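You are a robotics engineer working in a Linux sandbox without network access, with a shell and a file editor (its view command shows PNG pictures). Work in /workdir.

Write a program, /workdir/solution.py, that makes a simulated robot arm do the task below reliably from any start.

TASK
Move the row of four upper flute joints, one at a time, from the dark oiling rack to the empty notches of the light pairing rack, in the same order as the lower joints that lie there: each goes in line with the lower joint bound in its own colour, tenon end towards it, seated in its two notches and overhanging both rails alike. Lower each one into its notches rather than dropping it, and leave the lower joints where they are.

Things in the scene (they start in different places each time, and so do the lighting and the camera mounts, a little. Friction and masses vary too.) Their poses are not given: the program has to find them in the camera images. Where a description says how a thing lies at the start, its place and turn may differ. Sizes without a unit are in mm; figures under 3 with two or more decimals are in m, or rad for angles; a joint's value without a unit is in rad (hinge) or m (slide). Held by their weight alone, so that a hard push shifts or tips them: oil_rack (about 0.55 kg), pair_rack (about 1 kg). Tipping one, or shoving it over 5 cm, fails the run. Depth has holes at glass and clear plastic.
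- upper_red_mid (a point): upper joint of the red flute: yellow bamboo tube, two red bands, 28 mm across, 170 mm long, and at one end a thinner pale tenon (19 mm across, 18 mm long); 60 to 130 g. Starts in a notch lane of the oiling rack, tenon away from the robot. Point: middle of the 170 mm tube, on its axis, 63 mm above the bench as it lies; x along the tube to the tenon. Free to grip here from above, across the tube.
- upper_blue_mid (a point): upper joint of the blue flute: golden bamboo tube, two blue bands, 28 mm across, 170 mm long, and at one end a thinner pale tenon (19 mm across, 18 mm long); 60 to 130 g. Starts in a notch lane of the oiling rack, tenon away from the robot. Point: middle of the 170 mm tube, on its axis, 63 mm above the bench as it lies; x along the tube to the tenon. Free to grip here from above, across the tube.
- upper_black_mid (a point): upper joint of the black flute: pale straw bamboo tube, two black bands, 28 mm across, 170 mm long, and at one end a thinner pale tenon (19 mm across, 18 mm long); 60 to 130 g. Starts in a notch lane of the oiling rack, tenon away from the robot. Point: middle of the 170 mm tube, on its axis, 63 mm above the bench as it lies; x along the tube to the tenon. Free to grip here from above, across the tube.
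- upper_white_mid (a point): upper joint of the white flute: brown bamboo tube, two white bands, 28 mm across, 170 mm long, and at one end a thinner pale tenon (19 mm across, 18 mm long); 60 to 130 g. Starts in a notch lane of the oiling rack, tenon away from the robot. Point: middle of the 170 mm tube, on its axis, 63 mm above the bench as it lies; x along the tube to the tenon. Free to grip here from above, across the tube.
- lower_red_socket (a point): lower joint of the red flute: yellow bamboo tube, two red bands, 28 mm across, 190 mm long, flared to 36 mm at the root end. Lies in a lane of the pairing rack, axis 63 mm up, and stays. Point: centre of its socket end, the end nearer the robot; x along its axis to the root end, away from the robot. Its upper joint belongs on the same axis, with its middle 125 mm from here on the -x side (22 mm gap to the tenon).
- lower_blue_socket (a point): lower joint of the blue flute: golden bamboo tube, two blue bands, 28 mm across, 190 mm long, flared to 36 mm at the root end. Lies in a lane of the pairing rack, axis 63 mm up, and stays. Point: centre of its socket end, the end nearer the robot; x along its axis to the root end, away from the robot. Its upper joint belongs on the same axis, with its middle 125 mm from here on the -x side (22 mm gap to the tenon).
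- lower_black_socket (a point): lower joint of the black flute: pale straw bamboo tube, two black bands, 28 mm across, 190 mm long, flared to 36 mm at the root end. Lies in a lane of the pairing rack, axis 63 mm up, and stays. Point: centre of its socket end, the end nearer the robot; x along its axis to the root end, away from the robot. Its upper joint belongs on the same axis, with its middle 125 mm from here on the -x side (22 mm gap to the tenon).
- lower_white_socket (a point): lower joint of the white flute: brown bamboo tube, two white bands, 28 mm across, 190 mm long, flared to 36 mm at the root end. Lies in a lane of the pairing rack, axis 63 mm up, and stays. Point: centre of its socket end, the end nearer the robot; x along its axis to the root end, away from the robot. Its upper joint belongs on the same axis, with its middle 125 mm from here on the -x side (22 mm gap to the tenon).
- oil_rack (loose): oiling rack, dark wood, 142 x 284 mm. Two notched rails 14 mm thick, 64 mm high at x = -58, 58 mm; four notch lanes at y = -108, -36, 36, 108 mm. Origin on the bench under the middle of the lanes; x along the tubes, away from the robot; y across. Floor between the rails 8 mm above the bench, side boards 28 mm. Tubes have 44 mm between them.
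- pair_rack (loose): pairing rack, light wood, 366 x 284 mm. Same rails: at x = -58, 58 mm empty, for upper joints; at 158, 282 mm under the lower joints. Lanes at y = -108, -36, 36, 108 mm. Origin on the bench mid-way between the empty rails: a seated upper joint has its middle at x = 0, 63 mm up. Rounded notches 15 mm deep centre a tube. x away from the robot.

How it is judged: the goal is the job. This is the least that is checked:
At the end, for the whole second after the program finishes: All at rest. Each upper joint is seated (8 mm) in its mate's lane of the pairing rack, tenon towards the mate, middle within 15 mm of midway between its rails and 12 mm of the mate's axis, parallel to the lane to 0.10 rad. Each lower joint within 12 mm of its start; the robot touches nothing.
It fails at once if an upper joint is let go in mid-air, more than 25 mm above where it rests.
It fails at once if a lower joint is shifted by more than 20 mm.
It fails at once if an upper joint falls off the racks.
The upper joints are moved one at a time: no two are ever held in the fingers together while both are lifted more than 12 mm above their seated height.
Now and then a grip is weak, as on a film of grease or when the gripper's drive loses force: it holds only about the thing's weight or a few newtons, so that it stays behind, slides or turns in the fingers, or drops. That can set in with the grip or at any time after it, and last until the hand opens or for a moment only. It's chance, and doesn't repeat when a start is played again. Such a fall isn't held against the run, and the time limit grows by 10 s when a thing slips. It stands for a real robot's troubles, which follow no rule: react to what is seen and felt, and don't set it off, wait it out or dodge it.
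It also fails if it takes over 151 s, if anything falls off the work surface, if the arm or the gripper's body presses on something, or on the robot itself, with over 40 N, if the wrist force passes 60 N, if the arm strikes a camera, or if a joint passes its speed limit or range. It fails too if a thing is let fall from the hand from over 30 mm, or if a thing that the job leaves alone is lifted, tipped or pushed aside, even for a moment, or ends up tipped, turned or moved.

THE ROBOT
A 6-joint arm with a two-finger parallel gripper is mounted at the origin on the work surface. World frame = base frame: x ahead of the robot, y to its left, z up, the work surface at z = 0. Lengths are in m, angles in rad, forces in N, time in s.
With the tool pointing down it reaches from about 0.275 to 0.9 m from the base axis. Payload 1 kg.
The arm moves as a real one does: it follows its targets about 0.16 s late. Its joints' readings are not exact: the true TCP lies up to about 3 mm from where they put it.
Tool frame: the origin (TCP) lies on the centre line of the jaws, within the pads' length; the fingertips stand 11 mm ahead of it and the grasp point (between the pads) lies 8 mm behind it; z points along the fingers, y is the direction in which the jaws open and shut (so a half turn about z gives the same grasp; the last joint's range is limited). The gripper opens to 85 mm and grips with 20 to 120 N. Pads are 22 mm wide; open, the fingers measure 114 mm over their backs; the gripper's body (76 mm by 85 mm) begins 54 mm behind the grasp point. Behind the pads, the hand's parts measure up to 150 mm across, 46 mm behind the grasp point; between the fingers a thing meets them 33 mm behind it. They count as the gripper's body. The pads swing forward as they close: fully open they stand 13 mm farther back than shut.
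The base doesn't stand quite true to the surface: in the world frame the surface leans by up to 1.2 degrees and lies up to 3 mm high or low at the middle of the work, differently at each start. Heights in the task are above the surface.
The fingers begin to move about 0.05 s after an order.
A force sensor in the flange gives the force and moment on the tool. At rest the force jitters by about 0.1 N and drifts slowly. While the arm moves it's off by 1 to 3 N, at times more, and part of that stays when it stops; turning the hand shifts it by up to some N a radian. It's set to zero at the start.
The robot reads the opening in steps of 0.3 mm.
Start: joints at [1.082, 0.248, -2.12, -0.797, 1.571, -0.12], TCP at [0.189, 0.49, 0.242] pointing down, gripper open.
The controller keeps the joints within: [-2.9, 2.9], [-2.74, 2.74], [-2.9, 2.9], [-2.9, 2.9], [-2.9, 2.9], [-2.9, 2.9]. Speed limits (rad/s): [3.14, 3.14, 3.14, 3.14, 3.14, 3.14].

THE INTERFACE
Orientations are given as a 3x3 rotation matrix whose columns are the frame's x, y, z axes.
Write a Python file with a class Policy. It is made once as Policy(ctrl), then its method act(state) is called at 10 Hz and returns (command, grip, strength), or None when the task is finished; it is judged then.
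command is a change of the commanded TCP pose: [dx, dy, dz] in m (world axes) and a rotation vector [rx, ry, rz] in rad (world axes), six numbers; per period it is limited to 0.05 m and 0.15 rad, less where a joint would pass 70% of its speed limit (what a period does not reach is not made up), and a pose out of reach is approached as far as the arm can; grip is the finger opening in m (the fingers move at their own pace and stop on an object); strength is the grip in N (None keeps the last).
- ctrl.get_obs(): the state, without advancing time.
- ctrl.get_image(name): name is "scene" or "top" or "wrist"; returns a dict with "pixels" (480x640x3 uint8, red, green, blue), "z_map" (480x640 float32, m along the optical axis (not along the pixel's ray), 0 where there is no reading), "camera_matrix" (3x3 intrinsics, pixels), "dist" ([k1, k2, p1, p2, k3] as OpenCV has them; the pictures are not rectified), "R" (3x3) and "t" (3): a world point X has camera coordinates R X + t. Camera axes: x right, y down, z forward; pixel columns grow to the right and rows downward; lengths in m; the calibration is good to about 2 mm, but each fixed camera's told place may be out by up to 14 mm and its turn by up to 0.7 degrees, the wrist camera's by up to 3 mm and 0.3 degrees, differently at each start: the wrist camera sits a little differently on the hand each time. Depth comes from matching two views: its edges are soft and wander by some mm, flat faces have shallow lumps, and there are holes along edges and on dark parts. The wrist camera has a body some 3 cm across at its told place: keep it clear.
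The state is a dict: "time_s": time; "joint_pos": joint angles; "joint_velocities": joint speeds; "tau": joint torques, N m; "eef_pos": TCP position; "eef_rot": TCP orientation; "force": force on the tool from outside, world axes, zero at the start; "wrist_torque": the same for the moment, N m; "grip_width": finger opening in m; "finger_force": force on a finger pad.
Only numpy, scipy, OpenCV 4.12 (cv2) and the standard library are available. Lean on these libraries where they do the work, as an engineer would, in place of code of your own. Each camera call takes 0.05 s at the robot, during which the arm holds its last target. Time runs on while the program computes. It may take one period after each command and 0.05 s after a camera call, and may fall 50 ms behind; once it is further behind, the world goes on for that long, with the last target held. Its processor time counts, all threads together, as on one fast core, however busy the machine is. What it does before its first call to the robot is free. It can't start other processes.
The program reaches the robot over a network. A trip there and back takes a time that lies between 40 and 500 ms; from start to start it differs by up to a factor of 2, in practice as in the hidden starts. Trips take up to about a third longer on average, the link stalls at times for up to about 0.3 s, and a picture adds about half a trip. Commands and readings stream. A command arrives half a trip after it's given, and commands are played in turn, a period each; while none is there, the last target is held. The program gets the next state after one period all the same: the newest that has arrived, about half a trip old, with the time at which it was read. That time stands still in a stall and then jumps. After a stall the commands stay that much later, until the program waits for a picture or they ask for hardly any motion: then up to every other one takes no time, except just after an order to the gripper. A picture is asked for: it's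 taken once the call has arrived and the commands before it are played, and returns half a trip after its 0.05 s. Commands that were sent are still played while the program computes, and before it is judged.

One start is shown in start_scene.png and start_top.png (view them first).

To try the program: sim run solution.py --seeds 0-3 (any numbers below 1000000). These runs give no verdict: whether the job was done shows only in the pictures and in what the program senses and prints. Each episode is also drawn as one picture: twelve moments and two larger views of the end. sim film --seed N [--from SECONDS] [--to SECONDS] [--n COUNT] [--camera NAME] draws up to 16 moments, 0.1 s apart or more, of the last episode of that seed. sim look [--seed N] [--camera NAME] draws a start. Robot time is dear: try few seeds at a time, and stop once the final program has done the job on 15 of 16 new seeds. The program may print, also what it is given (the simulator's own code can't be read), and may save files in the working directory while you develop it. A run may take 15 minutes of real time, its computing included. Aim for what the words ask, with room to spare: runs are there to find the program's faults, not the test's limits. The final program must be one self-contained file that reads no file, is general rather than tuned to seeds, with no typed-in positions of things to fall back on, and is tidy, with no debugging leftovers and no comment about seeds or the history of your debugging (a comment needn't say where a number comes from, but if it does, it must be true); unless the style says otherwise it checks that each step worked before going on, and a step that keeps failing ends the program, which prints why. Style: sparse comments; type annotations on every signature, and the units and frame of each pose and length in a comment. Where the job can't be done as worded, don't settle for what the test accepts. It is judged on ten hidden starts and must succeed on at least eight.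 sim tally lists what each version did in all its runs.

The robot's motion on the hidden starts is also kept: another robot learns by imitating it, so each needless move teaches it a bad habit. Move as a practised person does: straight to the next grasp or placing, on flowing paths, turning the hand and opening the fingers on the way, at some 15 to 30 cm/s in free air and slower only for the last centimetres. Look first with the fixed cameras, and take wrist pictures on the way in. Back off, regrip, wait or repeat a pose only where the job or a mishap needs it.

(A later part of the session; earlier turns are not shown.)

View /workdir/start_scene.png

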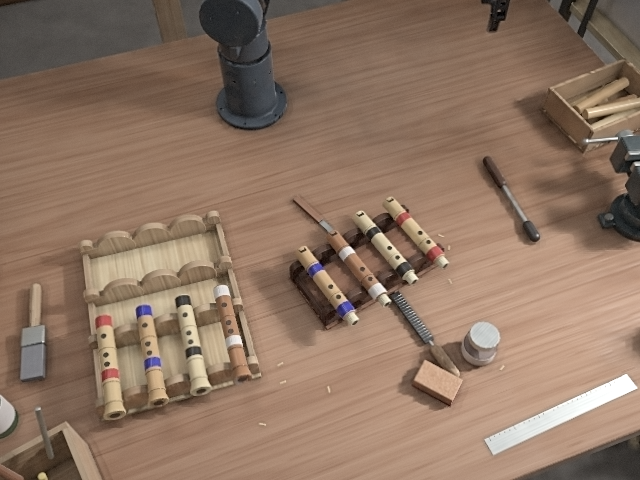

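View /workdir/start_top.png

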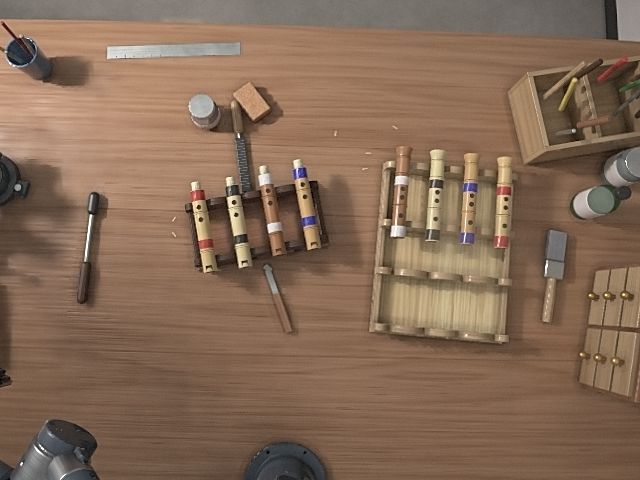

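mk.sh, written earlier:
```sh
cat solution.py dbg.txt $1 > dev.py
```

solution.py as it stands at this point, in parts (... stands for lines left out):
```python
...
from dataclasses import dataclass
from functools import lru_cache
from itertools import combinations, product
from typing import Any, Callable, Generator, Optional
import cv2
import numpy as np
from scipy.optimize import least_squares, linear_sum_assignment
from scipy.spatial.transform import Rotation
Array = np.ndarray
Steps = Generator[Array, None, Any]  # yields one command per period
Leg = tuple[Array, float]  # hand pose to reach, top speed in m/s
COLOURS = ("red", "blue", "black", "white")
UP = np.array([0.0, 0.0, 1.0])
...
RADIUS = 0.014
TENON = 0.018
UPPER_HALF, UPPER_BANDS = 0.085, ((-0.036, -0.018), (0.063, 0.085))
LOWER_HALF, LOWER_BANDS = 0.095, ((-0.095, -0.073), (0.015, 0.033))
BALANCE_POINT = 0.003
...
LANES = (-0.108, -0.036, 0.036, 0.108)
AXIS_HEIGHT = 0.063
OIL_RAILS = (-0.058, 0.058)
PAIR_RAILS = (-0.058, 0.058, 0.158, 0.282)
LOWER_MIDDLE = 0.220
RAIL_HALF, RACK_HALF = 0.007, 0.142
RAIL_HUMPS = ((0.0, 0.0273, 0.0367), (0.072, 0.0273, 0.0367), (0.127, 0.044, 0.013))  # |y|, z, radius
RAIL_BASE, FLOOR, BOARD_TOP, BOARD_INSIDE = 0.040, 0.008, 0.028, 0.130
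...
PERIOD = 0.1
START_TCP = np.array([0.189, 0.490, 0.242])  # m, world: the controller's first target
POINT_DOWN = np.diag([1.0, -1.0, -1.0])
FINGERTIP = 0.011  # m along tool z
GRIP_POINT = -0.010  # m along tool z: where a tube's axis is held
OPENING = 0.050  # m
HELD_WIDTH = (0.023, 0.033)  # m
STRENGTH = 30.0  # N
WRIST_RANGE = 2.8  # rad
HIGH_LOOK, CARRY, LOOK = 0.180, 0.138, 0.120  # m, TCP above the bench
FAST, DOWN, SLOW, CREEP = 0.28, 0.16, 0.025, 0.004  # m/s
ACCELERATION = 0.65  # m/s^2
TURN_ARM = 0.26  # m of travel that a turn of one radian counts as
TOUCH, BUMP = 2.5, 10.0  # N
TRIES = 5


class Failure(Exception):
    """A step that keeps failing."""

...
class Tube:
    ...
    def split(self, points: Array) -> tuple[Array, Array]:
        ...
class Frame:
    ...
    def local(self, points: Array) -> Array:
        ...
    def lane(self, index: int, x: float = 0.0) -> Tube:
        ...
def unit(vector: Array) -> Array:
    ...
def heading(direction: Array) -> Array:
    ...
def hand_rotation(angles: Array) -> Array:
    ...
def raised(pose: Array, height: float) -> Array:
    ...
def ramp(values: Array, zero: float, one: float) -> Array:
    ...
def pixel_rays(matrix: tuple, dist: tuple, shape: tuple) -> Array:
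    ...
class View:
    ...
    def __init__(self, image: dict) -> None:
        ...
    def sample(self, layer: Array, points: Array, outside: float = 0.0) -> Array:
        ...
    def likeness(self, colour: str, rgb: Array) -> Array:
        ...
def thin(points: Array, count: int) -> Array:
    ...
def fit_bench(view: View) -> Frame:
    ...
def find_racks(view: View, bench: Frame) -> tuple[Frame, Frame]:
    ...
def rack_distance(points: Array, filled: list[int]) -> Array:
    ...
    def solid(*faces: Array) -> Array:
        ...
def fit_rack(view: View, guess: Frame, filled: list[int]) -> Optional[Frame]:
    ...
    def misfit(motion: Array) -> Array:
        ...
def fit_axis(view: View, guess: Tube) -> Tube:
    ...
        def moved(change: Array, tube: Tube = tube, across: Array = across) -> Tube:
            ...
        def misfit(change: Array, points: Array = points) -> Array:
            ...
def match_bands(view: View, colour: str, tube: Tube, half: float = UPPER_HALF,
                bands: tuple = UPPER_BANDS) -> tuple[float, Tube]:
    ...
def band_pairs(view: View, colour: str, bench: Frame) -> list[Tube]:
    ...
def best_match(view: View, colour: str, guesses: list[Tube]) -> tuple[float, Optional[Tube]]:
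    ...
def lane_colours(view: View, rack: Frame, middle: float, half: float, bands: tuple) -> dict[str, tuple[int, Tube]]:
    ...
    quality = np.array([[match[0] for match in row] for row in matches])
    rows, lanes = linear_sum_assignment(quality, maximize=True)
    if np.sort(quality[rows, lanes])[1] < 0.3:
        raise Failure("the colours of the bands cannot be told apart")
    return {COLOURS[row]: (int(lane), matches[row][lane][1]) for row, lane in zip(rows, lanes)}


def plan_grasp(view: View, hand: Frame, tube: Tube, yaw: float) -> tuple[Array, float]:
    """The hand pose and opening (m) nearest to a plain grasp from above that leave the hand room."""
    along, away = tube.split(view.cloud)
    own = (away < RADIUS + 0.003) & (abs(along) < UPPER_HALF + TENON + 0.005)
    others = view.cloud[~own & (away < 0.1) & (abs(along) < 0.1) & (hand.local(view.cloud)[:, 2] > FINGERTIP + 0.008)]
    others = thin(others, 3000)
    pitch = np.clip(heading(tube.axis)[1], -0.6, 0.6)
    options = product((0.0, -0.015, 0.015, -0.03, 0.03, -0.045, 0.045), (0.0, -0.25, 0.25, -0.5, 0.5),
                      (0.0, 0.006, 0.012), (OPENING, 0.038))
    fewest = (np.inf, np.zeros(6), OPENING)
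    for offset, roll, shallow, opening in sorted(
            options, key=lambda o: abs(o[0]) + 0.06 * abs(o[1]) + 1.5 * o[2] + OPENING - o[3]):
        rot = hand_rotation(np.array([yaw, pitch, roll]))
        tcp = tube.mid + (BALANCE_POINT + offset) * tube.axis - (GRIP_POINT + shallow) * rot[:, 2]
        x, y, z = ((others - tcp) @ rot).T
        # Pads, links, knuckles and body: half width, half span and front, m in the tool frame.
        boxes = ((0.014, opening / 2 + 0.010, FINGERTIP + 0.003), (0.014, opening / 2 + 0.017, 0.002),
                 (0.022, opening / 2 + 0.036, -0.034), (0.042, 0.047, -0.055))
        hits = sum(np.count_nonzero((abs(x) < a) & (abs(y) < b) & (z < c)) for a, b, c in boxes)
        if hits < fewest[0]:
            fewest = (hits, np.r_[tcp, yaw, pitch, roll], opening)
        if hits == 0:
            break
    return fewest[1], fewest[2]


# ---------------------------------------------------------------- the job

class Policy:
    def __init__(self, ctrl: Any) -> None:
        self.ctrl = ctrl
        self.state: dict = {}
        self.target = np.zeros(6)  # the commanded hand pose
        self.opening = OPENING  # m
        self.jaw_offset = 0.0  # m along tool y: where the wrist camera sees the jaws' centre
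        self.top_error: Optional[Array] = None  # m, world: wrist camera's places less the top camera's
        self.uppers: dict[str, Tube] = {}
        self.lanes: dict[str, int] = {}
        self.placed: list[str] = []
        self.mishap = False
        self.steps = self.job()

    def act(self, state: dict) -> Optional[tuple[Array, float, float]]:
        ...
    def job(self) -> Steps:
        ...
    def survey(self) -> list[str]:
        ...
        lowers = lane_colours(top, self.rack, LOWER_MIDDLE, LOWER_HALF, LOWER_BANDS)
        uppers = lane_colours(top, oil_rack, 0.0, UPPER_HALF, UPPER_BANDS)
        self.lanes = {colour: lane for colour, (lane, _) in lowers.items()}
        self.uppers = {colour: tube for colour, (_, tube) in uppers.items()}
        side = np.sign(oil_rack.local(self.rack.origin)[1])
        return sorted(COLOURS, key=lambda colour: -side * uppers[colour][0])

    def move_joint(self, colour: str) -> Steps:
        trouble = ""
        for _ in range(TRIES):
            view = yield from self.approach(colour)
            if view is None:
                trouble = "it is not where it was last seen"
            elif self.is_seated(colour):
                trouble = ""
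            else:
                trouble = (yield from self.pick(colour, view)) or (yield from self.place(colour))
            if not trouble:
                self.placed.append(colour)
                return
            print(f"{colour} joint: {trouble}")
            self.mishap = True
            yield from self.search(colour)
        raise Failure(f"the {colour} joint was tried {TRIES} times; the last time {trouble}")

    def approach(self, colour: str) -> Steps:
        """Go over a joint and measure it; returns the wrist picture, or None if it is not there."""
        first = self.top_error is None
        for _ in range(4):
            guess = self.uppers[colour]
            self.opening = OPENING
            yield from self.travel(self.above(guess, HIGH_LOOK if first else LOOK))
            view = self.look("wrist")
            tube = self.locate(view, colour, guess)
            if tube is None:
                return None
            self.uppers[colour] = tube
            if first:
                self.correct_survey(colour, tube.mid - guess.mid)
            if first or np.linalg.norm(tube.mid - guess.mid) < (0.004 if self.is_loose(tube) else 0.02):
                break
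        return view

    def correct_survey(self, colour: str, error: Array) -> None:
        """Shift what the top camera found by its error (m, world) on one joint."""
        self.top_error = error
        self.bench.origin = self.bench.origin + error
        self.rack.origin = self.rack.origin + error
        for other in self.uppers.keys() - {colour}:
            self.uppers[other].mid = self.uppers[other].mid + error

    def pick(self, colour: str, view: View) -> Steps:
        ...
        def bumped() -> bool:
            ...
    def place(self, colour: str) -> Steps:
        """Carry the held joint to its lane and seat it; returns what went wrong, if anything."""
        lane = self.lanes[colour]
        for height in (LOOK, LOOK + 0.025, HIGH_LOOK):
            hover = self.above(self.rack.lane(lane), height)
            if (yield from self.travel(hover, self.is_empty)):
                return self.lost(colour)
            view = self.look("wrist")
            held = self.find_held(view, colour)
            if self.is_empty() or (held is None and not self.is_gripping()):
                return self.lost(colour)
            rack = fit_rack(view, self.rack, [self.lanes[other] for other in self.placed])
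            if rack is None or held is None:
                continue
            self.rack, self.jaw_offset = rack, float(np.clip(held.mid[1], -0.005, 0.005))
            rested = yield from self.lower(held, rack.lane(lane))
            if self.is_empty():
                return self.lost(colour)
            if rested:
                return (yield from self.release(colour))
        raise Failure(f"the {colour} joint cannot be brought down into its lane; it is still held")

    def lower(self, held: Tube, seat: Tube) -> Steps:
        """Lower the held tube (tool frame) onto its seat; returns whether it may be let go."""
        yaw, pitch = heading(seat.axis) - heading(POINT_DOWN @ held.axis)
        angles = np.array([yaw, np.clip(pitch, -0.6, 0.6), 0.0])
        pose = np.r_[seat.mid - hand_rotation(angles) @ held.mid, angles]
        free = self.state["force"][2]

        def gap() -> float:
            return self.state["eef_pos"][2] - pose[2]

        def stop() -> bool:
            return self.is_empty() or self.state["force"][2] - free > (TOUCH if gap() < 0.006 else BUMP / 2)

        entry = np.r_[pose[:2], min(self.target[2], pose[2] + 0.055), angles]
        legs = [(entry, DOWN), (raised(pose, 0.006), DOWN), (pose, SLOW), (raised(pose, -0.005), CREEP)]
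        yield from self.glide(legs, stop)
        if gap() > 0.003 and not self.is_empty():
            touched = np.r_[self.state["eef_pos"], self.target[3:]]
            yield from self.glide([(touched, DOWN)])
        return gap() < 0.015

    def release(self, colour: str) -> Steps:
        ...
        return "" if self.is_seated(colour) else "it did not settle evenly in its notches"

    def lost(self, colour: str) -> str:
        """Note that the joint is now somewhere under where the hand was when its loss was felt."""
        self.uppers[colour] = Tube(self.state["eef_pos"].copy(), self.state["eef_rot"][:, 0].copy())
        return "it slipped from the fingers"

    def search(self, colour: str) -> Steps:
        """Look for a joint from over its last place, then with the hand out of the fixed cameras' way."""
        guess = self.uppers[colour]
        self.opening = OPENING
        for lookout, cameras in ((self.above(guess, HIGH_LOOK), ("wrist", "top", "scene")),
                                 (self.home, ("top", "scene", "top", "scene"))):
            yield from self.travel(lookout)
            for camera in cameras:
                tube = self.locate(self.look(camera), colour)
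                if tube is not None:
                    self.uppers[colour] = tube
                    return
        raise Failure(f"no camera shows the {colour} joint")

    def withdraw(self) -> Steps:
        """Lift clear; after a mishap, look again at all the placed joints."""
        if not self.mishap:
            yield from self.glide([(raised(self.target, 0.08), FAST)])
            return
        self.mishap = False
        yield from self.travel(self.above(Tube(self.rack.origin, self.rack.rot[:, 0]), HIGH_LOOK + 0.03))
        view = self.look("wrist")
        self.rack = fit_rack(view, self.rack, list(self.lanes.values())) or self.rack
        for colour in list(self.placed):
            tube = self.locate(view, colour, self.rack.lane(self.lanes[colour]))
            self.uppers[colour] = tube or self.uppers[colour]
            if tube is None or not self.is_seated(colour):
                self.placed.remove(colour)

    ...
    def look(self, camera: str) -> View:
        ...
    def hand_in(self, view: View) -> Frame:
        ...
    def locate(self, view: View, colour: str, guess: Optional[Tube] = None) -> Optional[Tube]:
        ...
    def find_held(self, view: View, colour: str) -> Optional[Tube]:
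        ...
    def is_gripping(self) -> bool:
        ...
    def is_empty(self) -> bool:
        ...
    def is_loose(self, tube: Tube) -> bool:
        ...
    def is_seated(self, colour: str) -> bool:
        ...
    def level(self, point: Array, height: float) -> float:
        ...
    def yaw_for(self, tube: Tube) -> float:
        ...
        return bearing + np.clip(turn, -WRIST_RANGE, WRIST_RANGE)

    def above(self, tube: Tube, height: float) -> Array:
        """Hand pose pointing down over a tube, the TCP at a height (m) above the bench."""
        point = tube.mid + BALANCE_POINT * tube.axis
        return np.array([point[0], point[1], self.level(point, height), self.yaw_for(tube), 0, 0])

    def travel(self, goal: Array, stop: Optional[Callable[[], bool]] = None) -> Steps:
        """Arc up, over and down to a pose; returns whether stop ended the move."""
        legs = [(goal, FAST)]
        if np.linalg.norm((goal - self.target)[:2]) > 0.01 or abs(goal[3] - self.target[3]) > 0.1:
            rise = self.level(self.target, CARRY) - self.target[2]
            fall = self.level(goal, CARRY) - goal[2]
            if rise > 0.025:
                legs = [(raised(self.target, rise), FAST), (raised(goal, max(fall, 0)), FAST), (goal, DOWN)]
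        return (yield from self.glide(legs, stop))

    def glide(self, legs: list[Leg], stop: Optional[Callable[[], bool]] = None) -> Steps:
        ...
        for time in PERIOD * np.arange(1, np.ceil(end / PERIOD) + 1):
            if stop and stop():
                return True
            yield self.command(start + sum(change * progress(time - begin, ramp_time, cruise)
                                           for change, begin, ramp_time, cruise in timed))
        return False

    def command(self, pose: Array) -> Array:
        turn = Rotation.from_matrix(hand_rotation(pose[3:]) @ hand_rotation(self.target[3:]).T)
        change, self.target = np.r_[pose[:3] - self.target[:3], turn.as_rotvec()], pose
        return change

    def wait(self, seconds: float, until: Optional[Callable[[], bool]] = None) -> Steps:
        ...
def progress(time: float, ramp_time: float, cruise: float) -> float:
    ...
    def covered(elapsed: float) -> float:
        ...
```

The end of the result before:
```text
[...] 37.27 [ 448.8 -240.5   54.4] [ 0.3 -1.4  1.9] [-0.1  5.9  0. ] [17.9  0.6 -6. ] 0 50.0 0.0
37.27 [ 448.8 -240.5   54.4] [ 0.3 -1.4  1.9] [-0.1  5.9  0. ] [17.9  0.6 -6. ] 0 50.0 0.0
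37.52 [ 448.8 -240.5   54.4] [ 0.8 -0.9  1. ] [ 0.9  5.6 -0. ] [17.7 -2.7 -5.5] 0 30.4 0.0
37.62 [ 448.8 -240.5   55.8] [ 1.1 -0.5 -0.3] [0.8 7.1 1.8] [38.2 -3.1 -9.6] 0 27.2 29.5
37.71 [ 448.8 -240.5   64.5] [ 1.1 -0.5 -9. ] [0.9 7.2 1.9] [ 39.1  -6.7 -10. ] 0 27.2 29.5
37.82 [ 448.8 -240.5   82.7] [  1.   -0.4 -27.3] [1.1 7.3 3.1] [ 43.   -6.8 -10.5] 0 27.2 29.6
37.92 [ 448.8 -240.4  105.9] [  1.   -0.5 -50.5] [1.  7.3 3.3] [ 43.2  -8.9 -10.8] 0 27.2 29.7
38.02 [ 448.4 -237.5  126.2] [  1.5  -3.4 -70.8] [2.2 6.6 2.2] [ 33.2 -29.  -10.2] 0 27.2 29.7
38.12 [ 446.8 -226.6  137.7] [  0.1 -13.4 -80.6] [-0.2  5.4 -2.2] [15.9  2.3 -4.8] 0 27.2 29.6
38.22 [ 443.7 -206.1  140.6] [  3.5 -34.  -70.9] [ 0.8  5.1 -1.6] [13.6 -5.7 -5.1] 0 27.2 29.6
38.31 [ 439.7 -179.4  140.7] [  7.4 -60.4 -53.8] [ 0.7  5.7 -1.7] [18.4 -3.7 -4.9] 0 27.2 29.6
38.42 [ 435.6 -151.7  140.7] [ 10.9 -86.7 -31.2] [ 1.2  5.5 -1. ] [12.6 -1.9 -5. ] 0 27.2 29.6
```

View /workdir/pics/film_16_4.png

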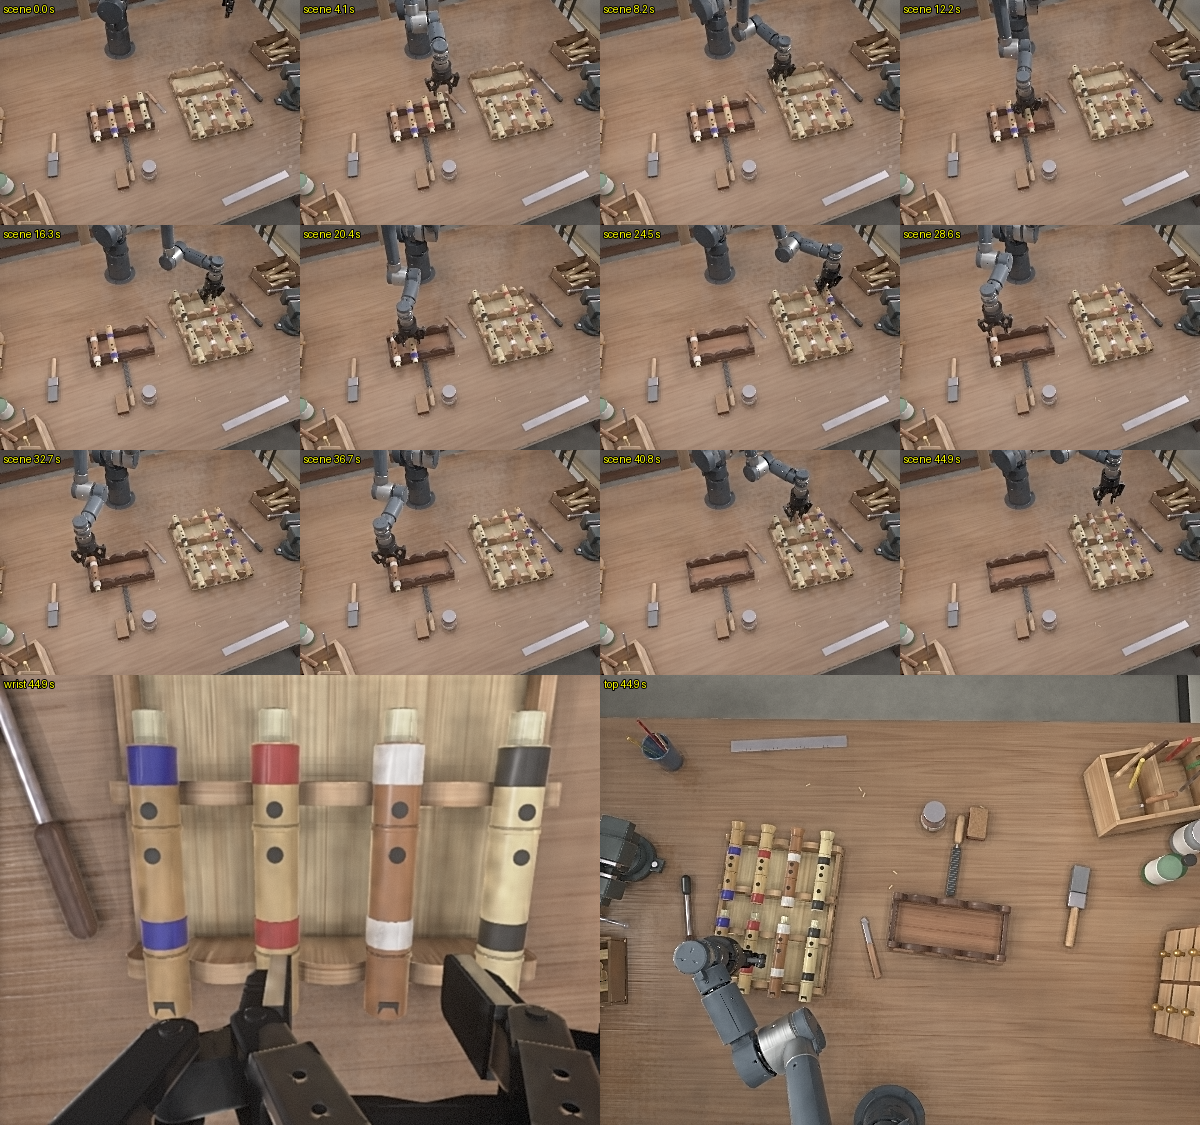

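```bash
cd /workdir; python3 - <<'E'
s=open('solution.py').read()
def rep(a,b):
    global s
    assert s.count(a)==1,a
    s=s.replace(a,b)
rep('''            view = yield from self.approach(colour)
            if view is None:''','''            view = yield from self.approach(colour)
            before = self.uppers[colour].mid
            if view is None:''')
rep('''            self.mishap = True
            yield from self.search(colour)
''','''            yield from self.search(colour)
            self.fallen |= bool(np.linalg.norm(self.uppers[colour].mid - before) > 0.02)
''')
rep("        self.mishap = False\n        self.steps","        self.fallen = False\n        self.steps")
rep('''after a mishap, look again at all the placed joints."""
        if not self.mishap:''','''if a joint has fallen, look again at all the placed ones."""
        if not self.fallen:''')
rep("        self.mishap = False\n","        self.fallen = False\n")
rep('''            if self.is_empty() or (held is None and not self.is_gripping()):
                return self.lost(colour)
''','''            if self.is_empty():
                return self.lost(colour)
            if held is None and height == HIGH_LOOK:
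                held = Tube(np.array([-BALANCE_POINT, self.jaw_offset, GRIP_POINT]), np.array([1.0, 0.0, 0.0]))
''')
rep('''        self.uppers[colour] = Tube(self.state["eef_pos"].copy(), self.state["eef_rot"][:, 0].copy())
''','''        tcp = self.state["eef_pos"]
        self.uppers[colour] = Tube(np.r_[tcp[:2], self.level(tcp, AXIS_HEIGHT)], self.state["eef_rot"][:, 0])
''')
rep('''        """Hand pose pointing down over a tube, the TCP at a height (m) above the bench."""
        point = tube.mid + BALANCE_POINT * tube.axis
        return np.array([point[0], point[1], self.level(point, height), self.yaw_for(tube), 0, 0])
''','''        """Hand pose over a tube, the TCP at a height (m) above the bench, or more if the tube lies high."""
        point = tube.mid + BALANCE_POINT * tube.axis
        z = max(self.level(point, height), point[2] + height - AXIS_HEIGHT)
        return np.array([point[0], point[1], z, self.yaw_for(tube), 0, 0])
''')
open('solution.py','w').write(s)
E
sed -i 's/if s.mishap or s.q<.75/if getattr(s,"verbose",0) or s.q<.7/' dbg.txt
cat >> dbg.txt <<'E'
    def search(s,c):
        s.verbose=1;return (yield from super().search(c))
    def pick(s,c,v):
        if getattr(s,'verbose',0):
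            t=s.uppers[c];p,o=plan_grasp(v,s.hand_in(v),t,s.yaw_for(t));print('  grasp',((p[:3]-t.mid)@hand_rotation(p[3:])*1e3).round(),(p[3:]*57.3).round(),o)
        r=yield from super().pick(c,v);s.verbose=0;return r
E
cat > inj.txt <<'E'
_Q=Policy
class Policy(_Q):
    def __init__(s,c): super().__init__(c);s.n=0;s.openfor=0;s.done=set();s.rng=np.random.default_rng()
    def place(s,c):
        if c not in s.done:
            s.done.add(c);s.at=s.uppers[c].mid[:2].copy();s.d=s.rng.uniform(.1,.95)*np.linalg.norm(s.rack.lane(s.lanes[c]).mid[:2]-s.at)
        return (yield from super().place(c))
    def act(s,st):
        r=super().act(st)
        if r is None: return r
        if getattr(s,'d',None) and np.linalg.norm(s.target[:2]-s.at)>s.d: s.d=None;s.openfor=2;print(_t(s),'INJECT')
        if s.openfor: s.openfor-=1;return r[0],.034,r[2]
        return r
E
sh mk.sh inj.txt; sim run dev.py --seeds 8
```

```text
seed 8: stopped at 23.02 s: the force at the wrist passed 60 N (23.02 s, 0.74 s of it while the program computed)
  peaks (forces smoothed over 0.04 s; joint_speed as a share of its limit): {'wrist_N': 61.61, 'joint_speed': 0.23}
  printed:
    [6.7] INJECT
    white joint: it slipped from the fingers
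    [8.0] locate white q 0.96 (array([0.473, 0.152, 0.066]), array([-23.,  -2.]))
    [9.1] locate white q 0.98 (array([0.473, 0.152, 0.066]), array([-23.,  -2.]))
      grasp [18.  0. 10.] [-23.  -2. -14.] 0.038
    [13.4] held [-19.1  -0.4  -7.7] [ 0.6 -0.7] cmd gap -2.7 meas -0.8 dF [-0.9  0.3  4. ] white err [ 2.   0.  -0.5] q 0.96 
    [18.7] INJECT
    black joint: it slipped from the fingers
    [20.5] locate black q 0.82 (array([0.476, 0.027, 0.014]), array([-4.,  1.]))
    [21.6] locate black q 0.89 (array([0.475, 0.027, 0.014]), array([-4.,  0.]))
      grasp [-42.  -0.  -2.] [-4.  0.  0.] 0.038
seed 8 drawn, picture: /workdir/pics/film_17_8.png
1 run
```

View /workdir/pics/film_17_8.png

```bash
cd /workdir; ls -t data | head -3; sim film --seed 8 --from 21.5 --to 23.1 --n 12 --camera wrist
```

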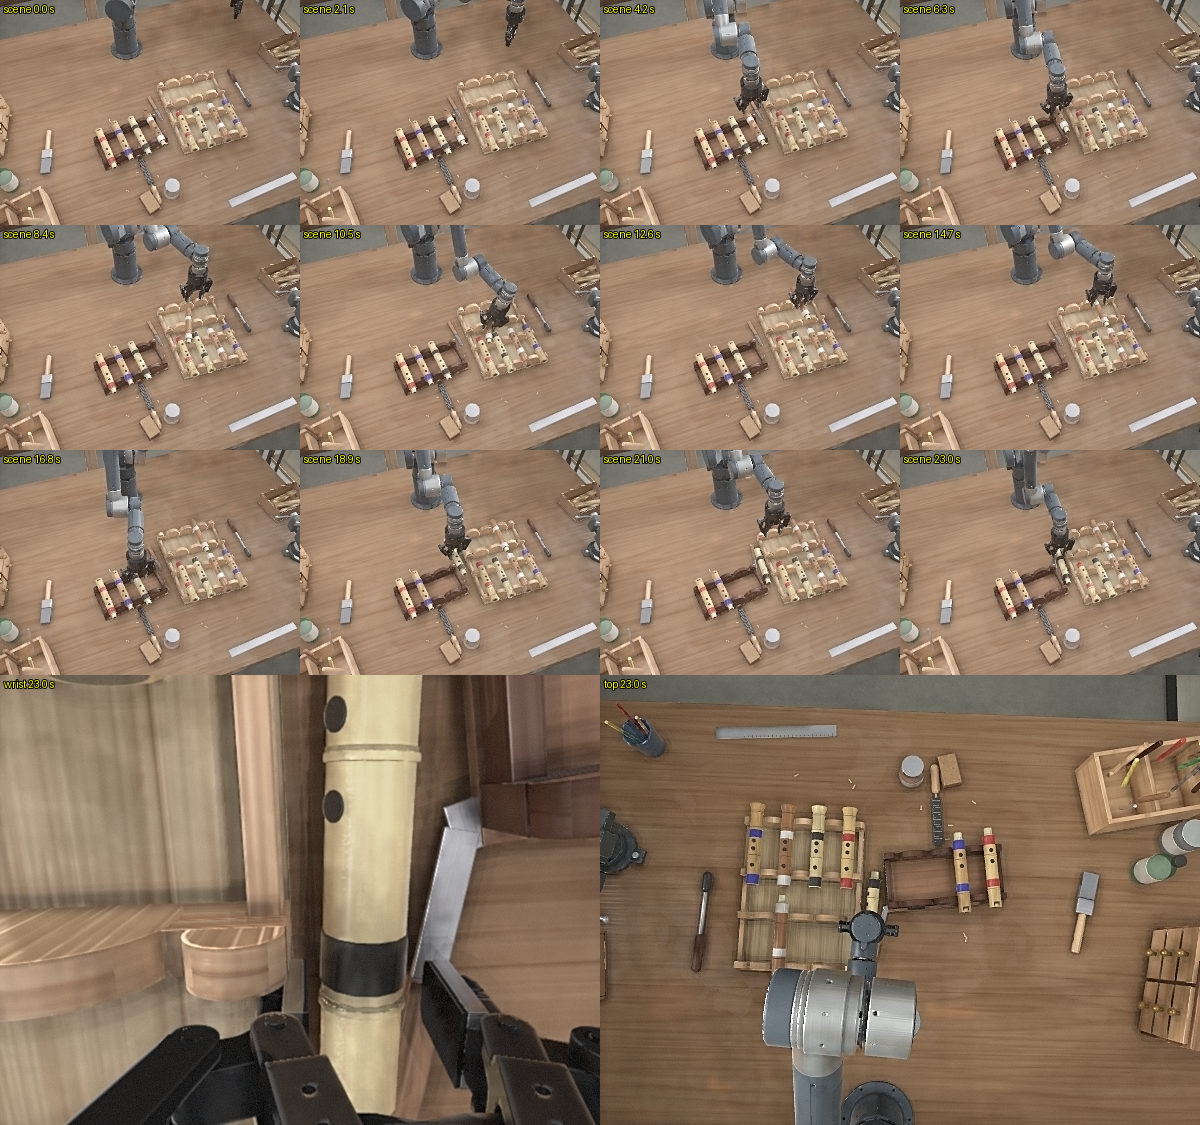

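```text
l89401.pkl
r85906.pkl
r81993.pkl
picture: /workdir/pics/part_0_8.png
```

View /workdir/pics/part_0_8.png

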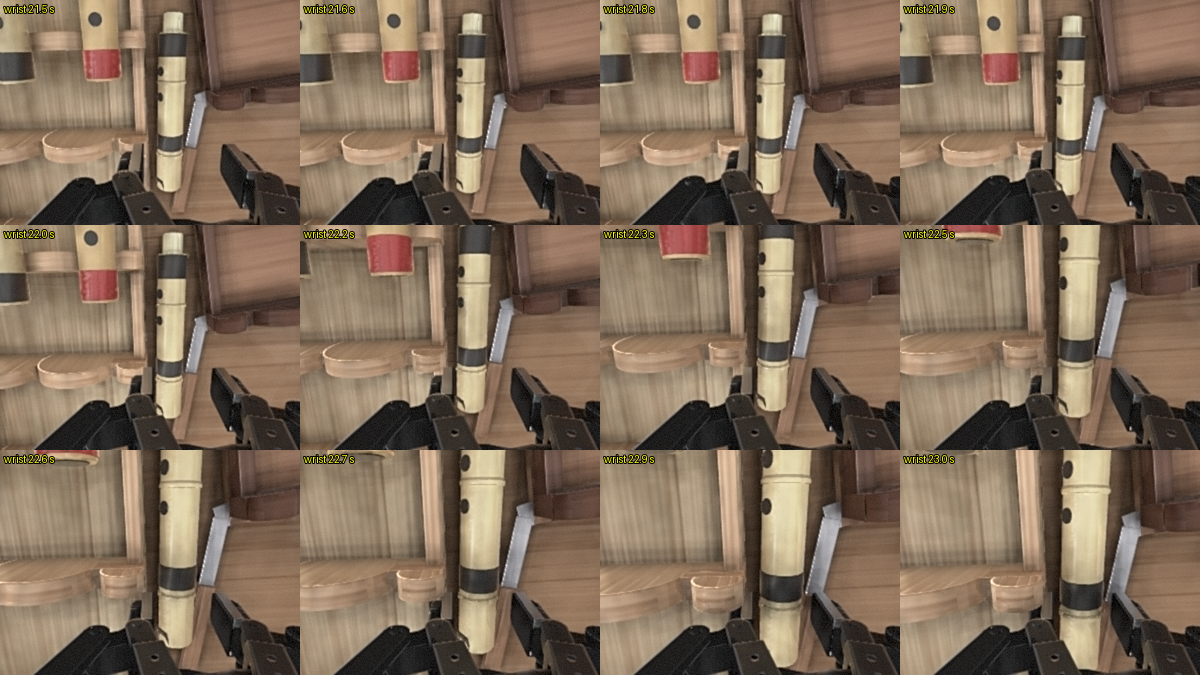

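```bash
cd /workdir; python3 - <<'E'
s=open('solution.py').read()
def rep(a,b):
    global s
    assert s.count(a)==1,a
    s=s.replace(a,b)
def between(a,b,new):
    global s
    i=s.index(a);j=s.index(b,i);s=s[:i]+new+s[j:]
between('def plan_grasp','# ---------------------------------------------------------------- the job','''def surroundings(view: View, hand: Frame, tube: Tube) -> Array:
    """The points near a tube in a wrist picture, without the tube and the fingers."""
    along, away = tube.split(view.cloud)
    own = (away < RADIUS + 0.003) & (abs(along) < UPPER_HALF + TENON + 0.005)
    ahead = hand.local(view.cloud)[:, 2] > FINGERTIP + 0.015
    return thin(view.cloud[ahead & ~own & (away < 0.1) & (abs(along) < 0.1)], 4000)


def collisions(points: Array, pose: Array, opening: float) -> int:
    """How many points the hand would meet on its way along tool z to a pose."""
    x, y, z = ((points - pose[:3]) @ hand_rotation(pose[3:])).T
    # Pads, links, knuckles and body with some room: half width, half span and front, m in the tool frame.
    boxes = ((0.015, opening / 2 + 0.010, FINGERTIP + 0.002), (0.015, opening / 2 + 0.016, 0.002),
             (0.022, opening / 2 + 0.036, -0.034), (0.042, 0.047, -0.055))
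    return int(np.any([(abs(x) < a) & (abs(y) < b) & (z < c) for a, b, c in boxes], axis=0).sum())


def plan_grasp(points: Array, tube: Tube, yaw: float) -> Optional[tuple[Array, float, bool]]:
    """The free grasp nearest to a plain one from above: hand pose, opening (m) and whether it is tight."""
    pitch = np.clip(heading(tube.axis)[1], -0.6, 0.6)
    options = product(GRASP_OFFSETS, (0.0, -0.25, 0.25, -0.5, 0.5), (0.0, 0.006, 0.012, 0.015), (OPENING, 0.040, 0.034))
    ranked = sorted(options, key=lambda o: abs(o[0]) + 0.06 * abs(o[1]) + 1.5 * o[2] + 1.5 * (OPENING - o[3]))
    for rank, (offset, roll, shallow, opening) in enumerate(ranked):
        angles = np.array([yaw, pitch, roll])
        grip = tube.mid + (BALANCE_POINT + offset) * tube.axis
        pose = np.r_[grip - (GRIP_POINT + shallow) * hand_rotation(angles)[:, 2], angles]
        if collisions(points, pose, opening) <= STRAY_POINTS:
            return pose, opening, rank > 0
    return None


def plan_roll(points: Array, tube: Tube, yaw: float) -> Optional[tuple[Array, Array]]:
    """Hand pose with shut fingertips on top of a hemmed-in tube, and the direction of its freer side."""
    side = unit(np.cross(UP, tube.axis))
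    along, away = tube.split(points)
    beside = points[(abs(along) < UPPER_HALF) & (away < RADIUS + 0.015) & (points[:, 2] > tube.mid[2] - 0.005)]
    if np.sum(np.sign((beside - tube.mid) @ side)) > 0:
        side = -side
    for offset in GRASP_OFFSETS:
        pose = np.r_[tube.mid + offset * tube.axis + (RADIUS + FINGERTIP) * UP - 0.004 * side, yaw, 0, 0]
        if collisions(points, pose, 0.0) <= STRAY_POINTS:
            return pose, side
    return None


''')
rep('TRIES = 5\n','''GRASP_OFFSETS = (0.0, 0.015, -0.015, 0.03, -0.03, 0.045, -0.045)  # m along a tube
STRAY_POINTS = 1
TRIES = 7
''')
rep('FAST, DOWN, SLOW, CREEP = 0.28, 0.16, 0.025, 0.004','FAST, DOWN, SLOW, FEEL, CREEP = 0.28, 0.16, 0.025, 0.014, 0.004')
rep('TOUCH, BUMP = 2.5, 10.0','TOUCH, BUMP = 2.5, 5.0')
rep('else BUMP / 2)','else BUMP)')
between('    def move_joint','    def correct_survey','''    def move_joint(self, colour: str) -> Steps:
        trouble = ""
        for _ in range(TRIES):
            view = yield from self.approach(colour, careful=bool(trouble))
            if self.is_seated(colour):
                trouble = ""
            else:
                trouble = (yield from self.pick(colour, view)) or (yield from self.place(colour))
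            if not trouble:
                self.placed.append(colour)
                return
            print(f"{colour} joint: {trouble}")
        raise Failure(f"the {colour} joint was tried {TRIES} times; the last time {trouble}")

    def approach(self, colour: str, careful: bool) -> Steps:
        """Go over a joint and measure it, after a mishap until it lies still; returns the wrist picture."""
        spot = self.under_hand() if careful else self.uppers[colour]
        self.opening = OPENING
        for _ in range(12):
            known, first = self.uppers[colour], self.top_error is None
            yield from self.travel(self.lookout(spot) if careful or first else self.above(spot, LOOK))
            view = self.look("wrist")
            tube = self.locate(view, colour, known)
            if tube is None:
                tube = yield from self.search(colour)
            elif first:
                self.correct_survey(tube.mid - known.mid)
                self.uppers[colour] = tube
                return view
            elif max(np.linalg.norm(tube.mid - known.mid) * (10 if careful else 1),
                     np.linalg.norm((tube.mid - spot.mid)[:2])) < 0.025:
                self.uppers[colour] = tube
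                return view
            self.uppers[colour] = spot = tube
            self.fallen |= bool(np.linalg.norm(tube.mid - known.mid) > 0.02)
            careful = True
        raise Failure(f"the wrist camera does not show the {colour} joint at rest")

''')
between('    def correct_survey','    def place(','''    def correct_survey(self, error: Array) -> None:
        """Shift what the top camera found by its error (m, world) on one joint."""
        self.top_error = error
        self.bench.origin = self.bench.origin + error
        self.rack.origin = self.rack.origin + error
        self.uppers = {colour: Tube(tube.mid + error, tube.axis) for colour, tube in self.uppers.items()}

    def pick(self, colour: str, view: View) -> Steps:
        """Take hold of a joint; returns what went wrong, if anything."""
        tube = self.uppers[colour]
        points = surroundings(view, self.hand_in(view), tube)
        grasp = plan_grasp(points, tube, self.yaw_for(tube))
        if grasp is None:
            yield from self.roll_clear(points, tube)
            return "there was no room for the fingers beside it"
        pose, self.opening, tight = grasp
        if (yield from self.reach(pose, FEEL if tight or self.is_loose(tube) else DOWN)):
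            return "the hand met something on the way down"
        yield from self.wait(PERIOD)
        opening, self.opening = self.opening, 0.0
        yield from self.wait(2.0, lambda: self.is_gripping() or self.is_empty())
        if not self.is_gripping():
            self.opening = opening
            yield from self.wait(2.0, lambda: self.state["grip_width"] > opening - 0.003)
            yield from self.glide([(raised(self.target, 0.06), DOWN)])
            return "the fingers got no firm hold"
        return ""

    def reach(self, pose: Array, speed: float) -> Steps:
        """Come in along tool z to a pose, backing out on a bump; returns whether there was one."""
        rot = hand_rotation(pose[3:])
        pose = pose - np.r_[self.jaw_offset * rot[:, 1], 0, 0, 0]
        entry = pose - np.r_[0.06 * rot[:, 2], 0, 0, 0]
        legs = [(entry, DOWN), (pose, speed)]
        if speed < DOWN:
            yield from self.glide([legs.pop(0)])
            yield from self.wait(3 * PERIOD)
        free, limit = self.state["force"], BUMP if speed < DOWN else 2 * BUMP
        if not (yield from self.glide(legs, lambda: np.linalg.norm(self.state["force"] - free) > limit)):
            return False
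        yield from self.relieve()
        yield from self.glide([(entry, DOWN)])
        return True

    def roll_clear(self, points: Array, tube: Tube) -> Steps:
        """Roll a tube away from what it lies against, under the shut fingertips."""
        plan = plan_roll(points, tube, self.yaw_for(tube))
        if plan is None:
            raise Failure("a fallen joint lies where the hand cannot get at it")
        pose, side = plan
        self.opening = 0.0
        if (yield from self.reach(raised(pose, 0.004), FEEL)):
            return
        free = self.state["force"]
        yield from self.glide([(raised(pose, -0.004), CREEP)], lambda: self.state["force"][2] - free[2] > TOUCH)
        rolled = self.target + np.r_[0.024 * side, 0, 0, 0]
        yield from self.glide([(rolled, FEEL)], lambda: np.linalg.norm(self.state["force"] - free) > 4 * BUMP)
        yield from self.glide([(raised(self.target, 0.06), DOWN)])

''')
s=s.replace('return self.lost(colour)','return SLIPPED')
rep('TRIES = 7\n','TRIES = 7\nSLIPPED = "it slipped from the fingers"\n')
rep('''            touched = np.r_[self.state["eef_pos"], self.target[3:]]
            yield from self.glide([(touched, DOWN)])
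''','''            yield from self.relieve()
''')
between('    def lost(','    def withdraw','''    def search(self, colour: str) -> Steps:
        """Find a joint with the fixed cameras, if need be with the arm out of their way."""
        for _ in range(3):
            for camera in ("top", "scene"):
                tube = self.locate(self.look(camera), colour)
                if tube is not None:
                    known_error = camera == "top" and self.top_error is not None
                    return Tube(tube.mid + self.top_error, tube.axis) if known_error else tube
            yield from self.travel(self.home)
        raise Failure(f"no camera shows the {colour} joint")

''')
rep('''    def travel(self''','''    def lookout(self, tube: Tube) -> Array:
        """Hand pose from which the fingers hide little of what lies beside a tube."""
        return self.above(Tube(tube.mid - 0.015 * tube.axis, tube.axis), HIGH_LOOK)

    def under_hand(self) -> Tube:
        tcp = self.state["eef_pos"]
        return Tube(np.r_[tcp[:2], self.level(tcp, AXIS_HEIGHT)], self.state["eef_rot"][:, 0])

    def travel(self''')
rep('''    def command(self''','''    def relieve(self) -> Steps:
        """Take the target back at once to where the hand was when it met something."""
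        back = np.clip(self.state["eef_pos"] - self.target[:3], -0.025, 0.025)
        yield self.command(self.target + np.r_[back, 0, 0, 0])

    def command(self''')
open('solution.py','w').write(s)
d=open('dbg.txt').read()
i=d.index('    def search(')
d=d[:i]+'''    def approach(s,c,careful):
        s.verbose=careful;return (yield from super().approach(c,careful))
    def search(s,c):
        print('  SEARCH');return (yield from super().search(c))
    def pick(s,c,v):
        t=s.uppers[c];g=plan_grasp(surroundings(v,s.hand_in(v),t),t,s.yaw_for(t)) if s.verbose or 1 else 0
        if g is None: print('  no grasp')
        elif g[2]: p=g[0];print('  grasp',((p[:3]-t.mid)@hand_rotation(p[3:])*1e3).round(),(p[3:]*57.3).round(),g[1])
        r=yield from super().pick(c,v);s.verbose=0;return r
'''
d=d.replace("_pk.dump((s.log,[]),open(f'/workdir/data/l{k}.pkl','wb'))","pass").replace("i=s.c.get_image(n);s.pics.append((n,i,s.c.get_obs()));return i","i=s.c.get_image(n);s.pics.append((n,i,s.c.get_obs()))\n        _pk.dump(s.pics[-1],open(f'/workdir/data/i{int(abs(s.pics[0][1][\"t\"][0])*1e7)%100000}_{len(s.pics):02d}.pkl','wb'));return i")
open('dbg.txt','w').write(d)
E
df -h . | tail -1; sed -i 's/np.random.default_rng()/None/; s/s.done.add(c);/s.done.add(c);s.rng=s.rng or np.random.default_rng(int(s.rack.origin[0]*300));/' inj.txt; sh mk.sh inj.txt; sim run dev.py --seeds 8-10
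```

```text
/dev/vda        252G  2.4G   79G   3% /
seed 8: ran (65.25 s, 1.46 s of it while the program computed)
  peaks (forces smoothed over 0.04 s; joint_speed as a share of its limit): {'wrist_N': 12.15, 'joint_speed': 0.69}
  printed:
    [7.2] INJECT
    white joint: it slipped from the fingers
    [8.7] locate white q 0.95 (array([0.424, 0.231, 0.063]), array([-2.,  0.]))
    [9.3] locate white q 0.94 (array([0.425, 0.231, 0.063]), array([-2.,  0.]))
    [13.2] held [-4.  -0.6 -9.5] [ 0.  -0.3] cmd gap -2.0 meas 0.1 dF [-1.5  0.7  3.8] white err [-0.   0.3 -0.4] q 0.99 
    [18.0] INJECT
    black joint: it slipped from the fingers
    [19.9] locate black q 0.00 None
      SEARCH
    [20.0] locate black q 0.00 None
    [20.4] locate black q 0.58 (array([ 0.559, -0.049,  0.053]), array([ 5., -0.]))
    [21.8] locate black q 0.91 (array([ 0.539, -0.041,  0.062]), array([6., 1.]))
    [22.3] locate black q 0.90 (array([ 0.539, -0.041,  0.063]), array([6., 0.]))
    [27.0] held [-3.  -0.5 -9.5] [ 0.2 -0.3] cmd gap -2.4 meas 0.4 dF [-1.2 -0.7  4.2] black err [ 1.   0.4 -0.1] q 0.93 
    [32.3] INJECT
    blue joint: it slipped from the fingers
    [33.8] locate blue q 0.96 (array([ 0.536, -0.092,  0.065]), array([40.,  5.]))
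    [35.1] locate blue q 0.94 (array([ 0.537, -0.092,  0.065]), array([40.,  5.]))
      grasp [18. -0. 10.] [40.  5.  0.] 0.05
    [44.8] held [-18.1  -1.   -9.9] [-0.2 -0.4] cmd gap -1.9 meas 0.4 dF [-0.7 -0.3  3.5] blue err [ 1.   0.5 -0.2] q 0.99 
    [51.0] INJECT
    red joint: it slipped from the fingers
    [52.3] locate red q 0.94 (array([ 0.402, -0.034,  0.033]), array([ -8., -15.]))
    [53.1] locate red q 0.93 (array([ 0.402, -0.033,  0.033]), array([ -8., -15.]))
    [61.9] held [ -3.   -0.6 -10. ] [ 0.4 -0.4] cmd gap -2.0 meas 0.4 dF [-1.  -0.   3.3] red err [ 2.   0.  -0.2] q 0.97 
    done: all four upper joints were seen seated
    id 89401
seed 9: ran (110.87 s, 1.35 s of it while the program computed)
  peaks (forces smoothed over 0.04 s; joint_speed as a share of its limit): {'wrist_N': 13.16, 'joint_speed': 0.32}
  printed:
    [6.1] INJECT
    red joint: it slipped from the fingers
    [7.4] locate red q 0.93 (array([ 0.456, -0.047,  0.038]), array([ 98., -12.]))
    [9.5] locate red q 0.92 (array([ 0.456, -0.044,  0.038]), array([ 98., -12.]))
    [9.8] locate red q 0.92 (array([ 0.456, -0.044,  0.038]), array([ 98., -12.]))
      grasp [ 3.  0. -2.] [ 98. -12.   0.] 0.05
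    [19.6] held [-4.   1.7  2.7] [ 0.3 -0.2] cmd gap -2.7 meas -0.7 dF [-1.4  2.   4.9] red err [ 1.  -0.  -0.5] q 0.96 
    [25.4] INJECT
    black joint: it slipped from the fingers
    [26.8] locate black q 0.67 (array([ 0.486, -0.119,  0.067]), array([12.,  4.]))
    [27.7] locate black q 0.80 (array([ 0.486, -0.119,  0.067]), array([12.,  4.]))
    [32.3] held [-5.   1.5 -8.1] [ 0.1 -0.2] cmd gap -3.6 meas -2.2 dF [0.8 2.4 2.5] black err [ 1.   0.2 -0.5] q 0.92 
    [38.3] INJECT
    white joint: it slipped from the fingers
    [40.0] locate white q 0.83 (array([0.487, 0.005, 0.014]), array([6., 1.]))
    [40.6] locate white q 0.90 (array([0.488, 0.006, 0.014]), array([5., 1.]))
      no grasp
    white joint: there was no room for the fingers beside it
    [51.6] locate white q 0.95 (array([0.486, 0.017, 0.014]), array([6., 1.]))
    [52.1] locate white q 0.94 (array([0.486, 0.018, 0.014]), array([5., 1.]))
      no grasp
    white joint: there was no room for the fingers beside it
    [63.2] locate white q 0.94 (array([0.488, 0.006, 0.014]), array([6., 1.]))
    [63.7] locate white q 0.94 (array([0.488, 0.006, 0.014]), array([6., 1.]))
      no grasp
    white joint: there was no room for the fingers beside it
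    [74.8] locate white q 0.94 (array([0.487, 0.018, 0.014]), array([6., 1.]))
    [75.3] locate white q 0.96 (array([0.487, 0.018, 0.014]), array([6., 1.]))
      no grasp
    white joint: there was no room for the fingers beside it
    [86.3] locate white q 0.93 (array([0.488, 0.006, 0.014]), array([6., 1.]))
    [86.8] locate white q 0.93 (array([0.488, 0.006, 0.014]), array([6., 1.]))
      no grasp
    white joint: there was no room for the fingers beside it
    [97.7] locate white q 0.95 (array([0.487, 0.018, 0.014]), array([6., 1.]))
    [98.2] locate white q 0.95 (array([0.487, 0.018, 0.014]), array([6., 1.]))
      grasp [48.  0. -2.] [6. 1. 0.] 0.034
    [107.1] held [-48.5   0.7   3.2] [-0.6 -0.2] cmd gap -1.1 meas 0.9 dF [-9.7  2.3 11.3] stopped: the fingers do not open
    id 88325
seed 10: stopped at 151.66 s: the program stopped with an error, or used up its computing time (151.66 s, 1.76 s of it while the program computed)
  peaks (forces smoothed over 0.04 s; joint_speed as a share of its limit): {'wrist_N': 18.51, 'joint_speed': 0.65}
  printed:
    Traceback (most recent call last):
      File "/workdir/dev.py", line 791, in act
        r=super().act(st)
      File "/workdir/dev.py", line 760, in act
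        if r is None: print('id',k);_pk.dump((s.log,s.ctrl.pics),open(f'/workdir/data/r{k}.pkl','wb'))
                                    ~~~~~~~~^^^^^^^^^^^^^^^^^^^^^^^^^^^^^^^^^^^^^^^^^^^^^^^^^^^^^^^^^^
    OSError: [Errno 27] File too large
    [6.3] INJECT
    blue joint: it slipped from the fingers
    [7.7] locate blue q 0.90 (array([ 0.463, -0.116,  0.014]), array([-5.,  1.]))
    [8.4] locate blue q 0.88 (array([ 0.463, -0.116,  0.014]), array([-5.,  1.]))
      no grasp
    blue joint: there was no room for the fingers beside it
    [18.8] locate blue q 0.89 (array([ 0.464, -0.105,  0.014]), array([-6.,  1.]))
    [19.4] locate blue q 0.88 (array([ 0.464, -0.104,  0.014]), array([-5.,  1.]))
      no grasp
    blue joint: there was no room for the fingers beside it
    [29.8] locate blue q 0.91 (array([ 0.466, -0.092,  0.014]), array([-5.,  1.]))
    [30.3] locate blue q 0.90 (array([ 0.466, -0.093,  0.014]), array([-5.,  1.]))
      no grasp
    blue joint: there was no room for the fingers beside it
    [40.7] locate blue q 0.90 (array([ 0.469, -0.081,  0.014]), array([-5.,  1.]))
    [41.2] locate blue q 0.90 (array([ 0.468, -0.081,  0.014]), array([-5.,  1.]))
      grasp [-42.  -0.  -5.] [-5.  1.  0.] 0.04
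    [50.5] held [42.  -1.2  5.9] [-0.6  0.5] cmd gap -1.7 meas 0.9 dF [0.  1.1 2.7] blue err [-0.   2.3 -0.1] q 0.97 
    [55.4] INJECT
    white joint: it slipped from the fingers
    [56.9] locate white q 0.94 (array([ 0.493, -0.115,  0.013]), array([-6.,  1.]))
    [57.6] locate white q 0.93 (array([ 0.493, -0.115,  0.013]), array([-6.,  1.]))
      no grasp
    white joint: there was no room for the fingers beside it
    [68.0] locate white q 0.95 (array([ 0.493, -0.102,  0.013]), array([-6.,  1.]))
    [68.4] locate white q 0.93 (array([ 0.493, -0.102,  0.013]), array([-6.,  1.]))
      no grasp
    white joint: there was no room for the fingers beside it
    [78.8] locate white q 0.95 (array([ 0.495, -0.09 ,  0.014]), array([-6.,  1.]))
    [79.3] locate white q 0.94 (array([ 0.495, -0.09 ,  0.014]), array([-6.,  1.]))
      grasp [ 3.  0. -2.] [-6.  1.  0.] 0.034
    [88.9] held [-3.9 -1.4  5.2] [0.3 4.6] cmd gap -2.8 meas -0.6 dF [0.1 2.8 4.9] white err [ 1.   0.1 -0.5] q 0.97 
      grasp [18. -0. 10.] [ 3. -0.  0.] 0.05
    [98.7] INJECT
    red joint: it slipped from the fingers
    [100.4] locate red q 0.89 (array([ 0.425, -0.106,  0.014]), array([-8.,  1.]))
    [101.0] locate red q 0.90 (array([ 0.425, -0.106,  0.015]), array([-8.,  1.]))
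      no grasp
    red joint: there was no room for the fingers beside it
    [111.3] locate red q 0.90 (array([ 0.426, -0.094,  0.015]), array([-8.,  1.]))
    [111.8] locate red q 0.91 (array([ 0.425, -0.094,  0.015]), array([-7.,  1.]))
      no grasp
    red joint: there was no room for the fingers beside it
    [122.2] locate red q 0.90 (array([ 0.43 , -0.082,  0.015]), array([-8.,  1.]))
    [122.6] locate red q 0.90 (array([ 0.43 , -0.082,  0.015]), array([-8.,  1.]))
      grasp [-12.   0.  -2.] [-8.  1.  0.] 0.05
    [131.9] held [12.  -1.5  2.5] [0.1 0.4] cmd gap -3.2 meas -0.4 dF [-1.4  2.1  4.8] red err [ 1.  -0.4 -0.3] q 0.97 
    [137.8] INJECT
    black joint: it slipped from the fingers
    [139.2] locate black q 0.79 (array([ 0.397, -0.06 ,  0.04 ]), array([ 34., -20.]))
    [140.6] locate black q 0.81 (array([ 0.396, -0.061,  0.04 ]), array([ 33., -20.]))
    [149.8] held [-5.  -1.4 -6.9] [ 0.3 -0.3] cmd gap -2.1 meas -0.1 dF [0.1 1.7 2.9] black err [ 1.  -0.6 -0.4] q 0.75 
    done: all four upper joints were seen seated
    id 77622
seed 8 drawn, picture: /workdir/pics/film_20_8.png
seed 9 drawn, picture: /workdir/pics/film_20_9.png
seed 10 drawn, picture: /workdir/pics/film_20_10.png
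3 run
```

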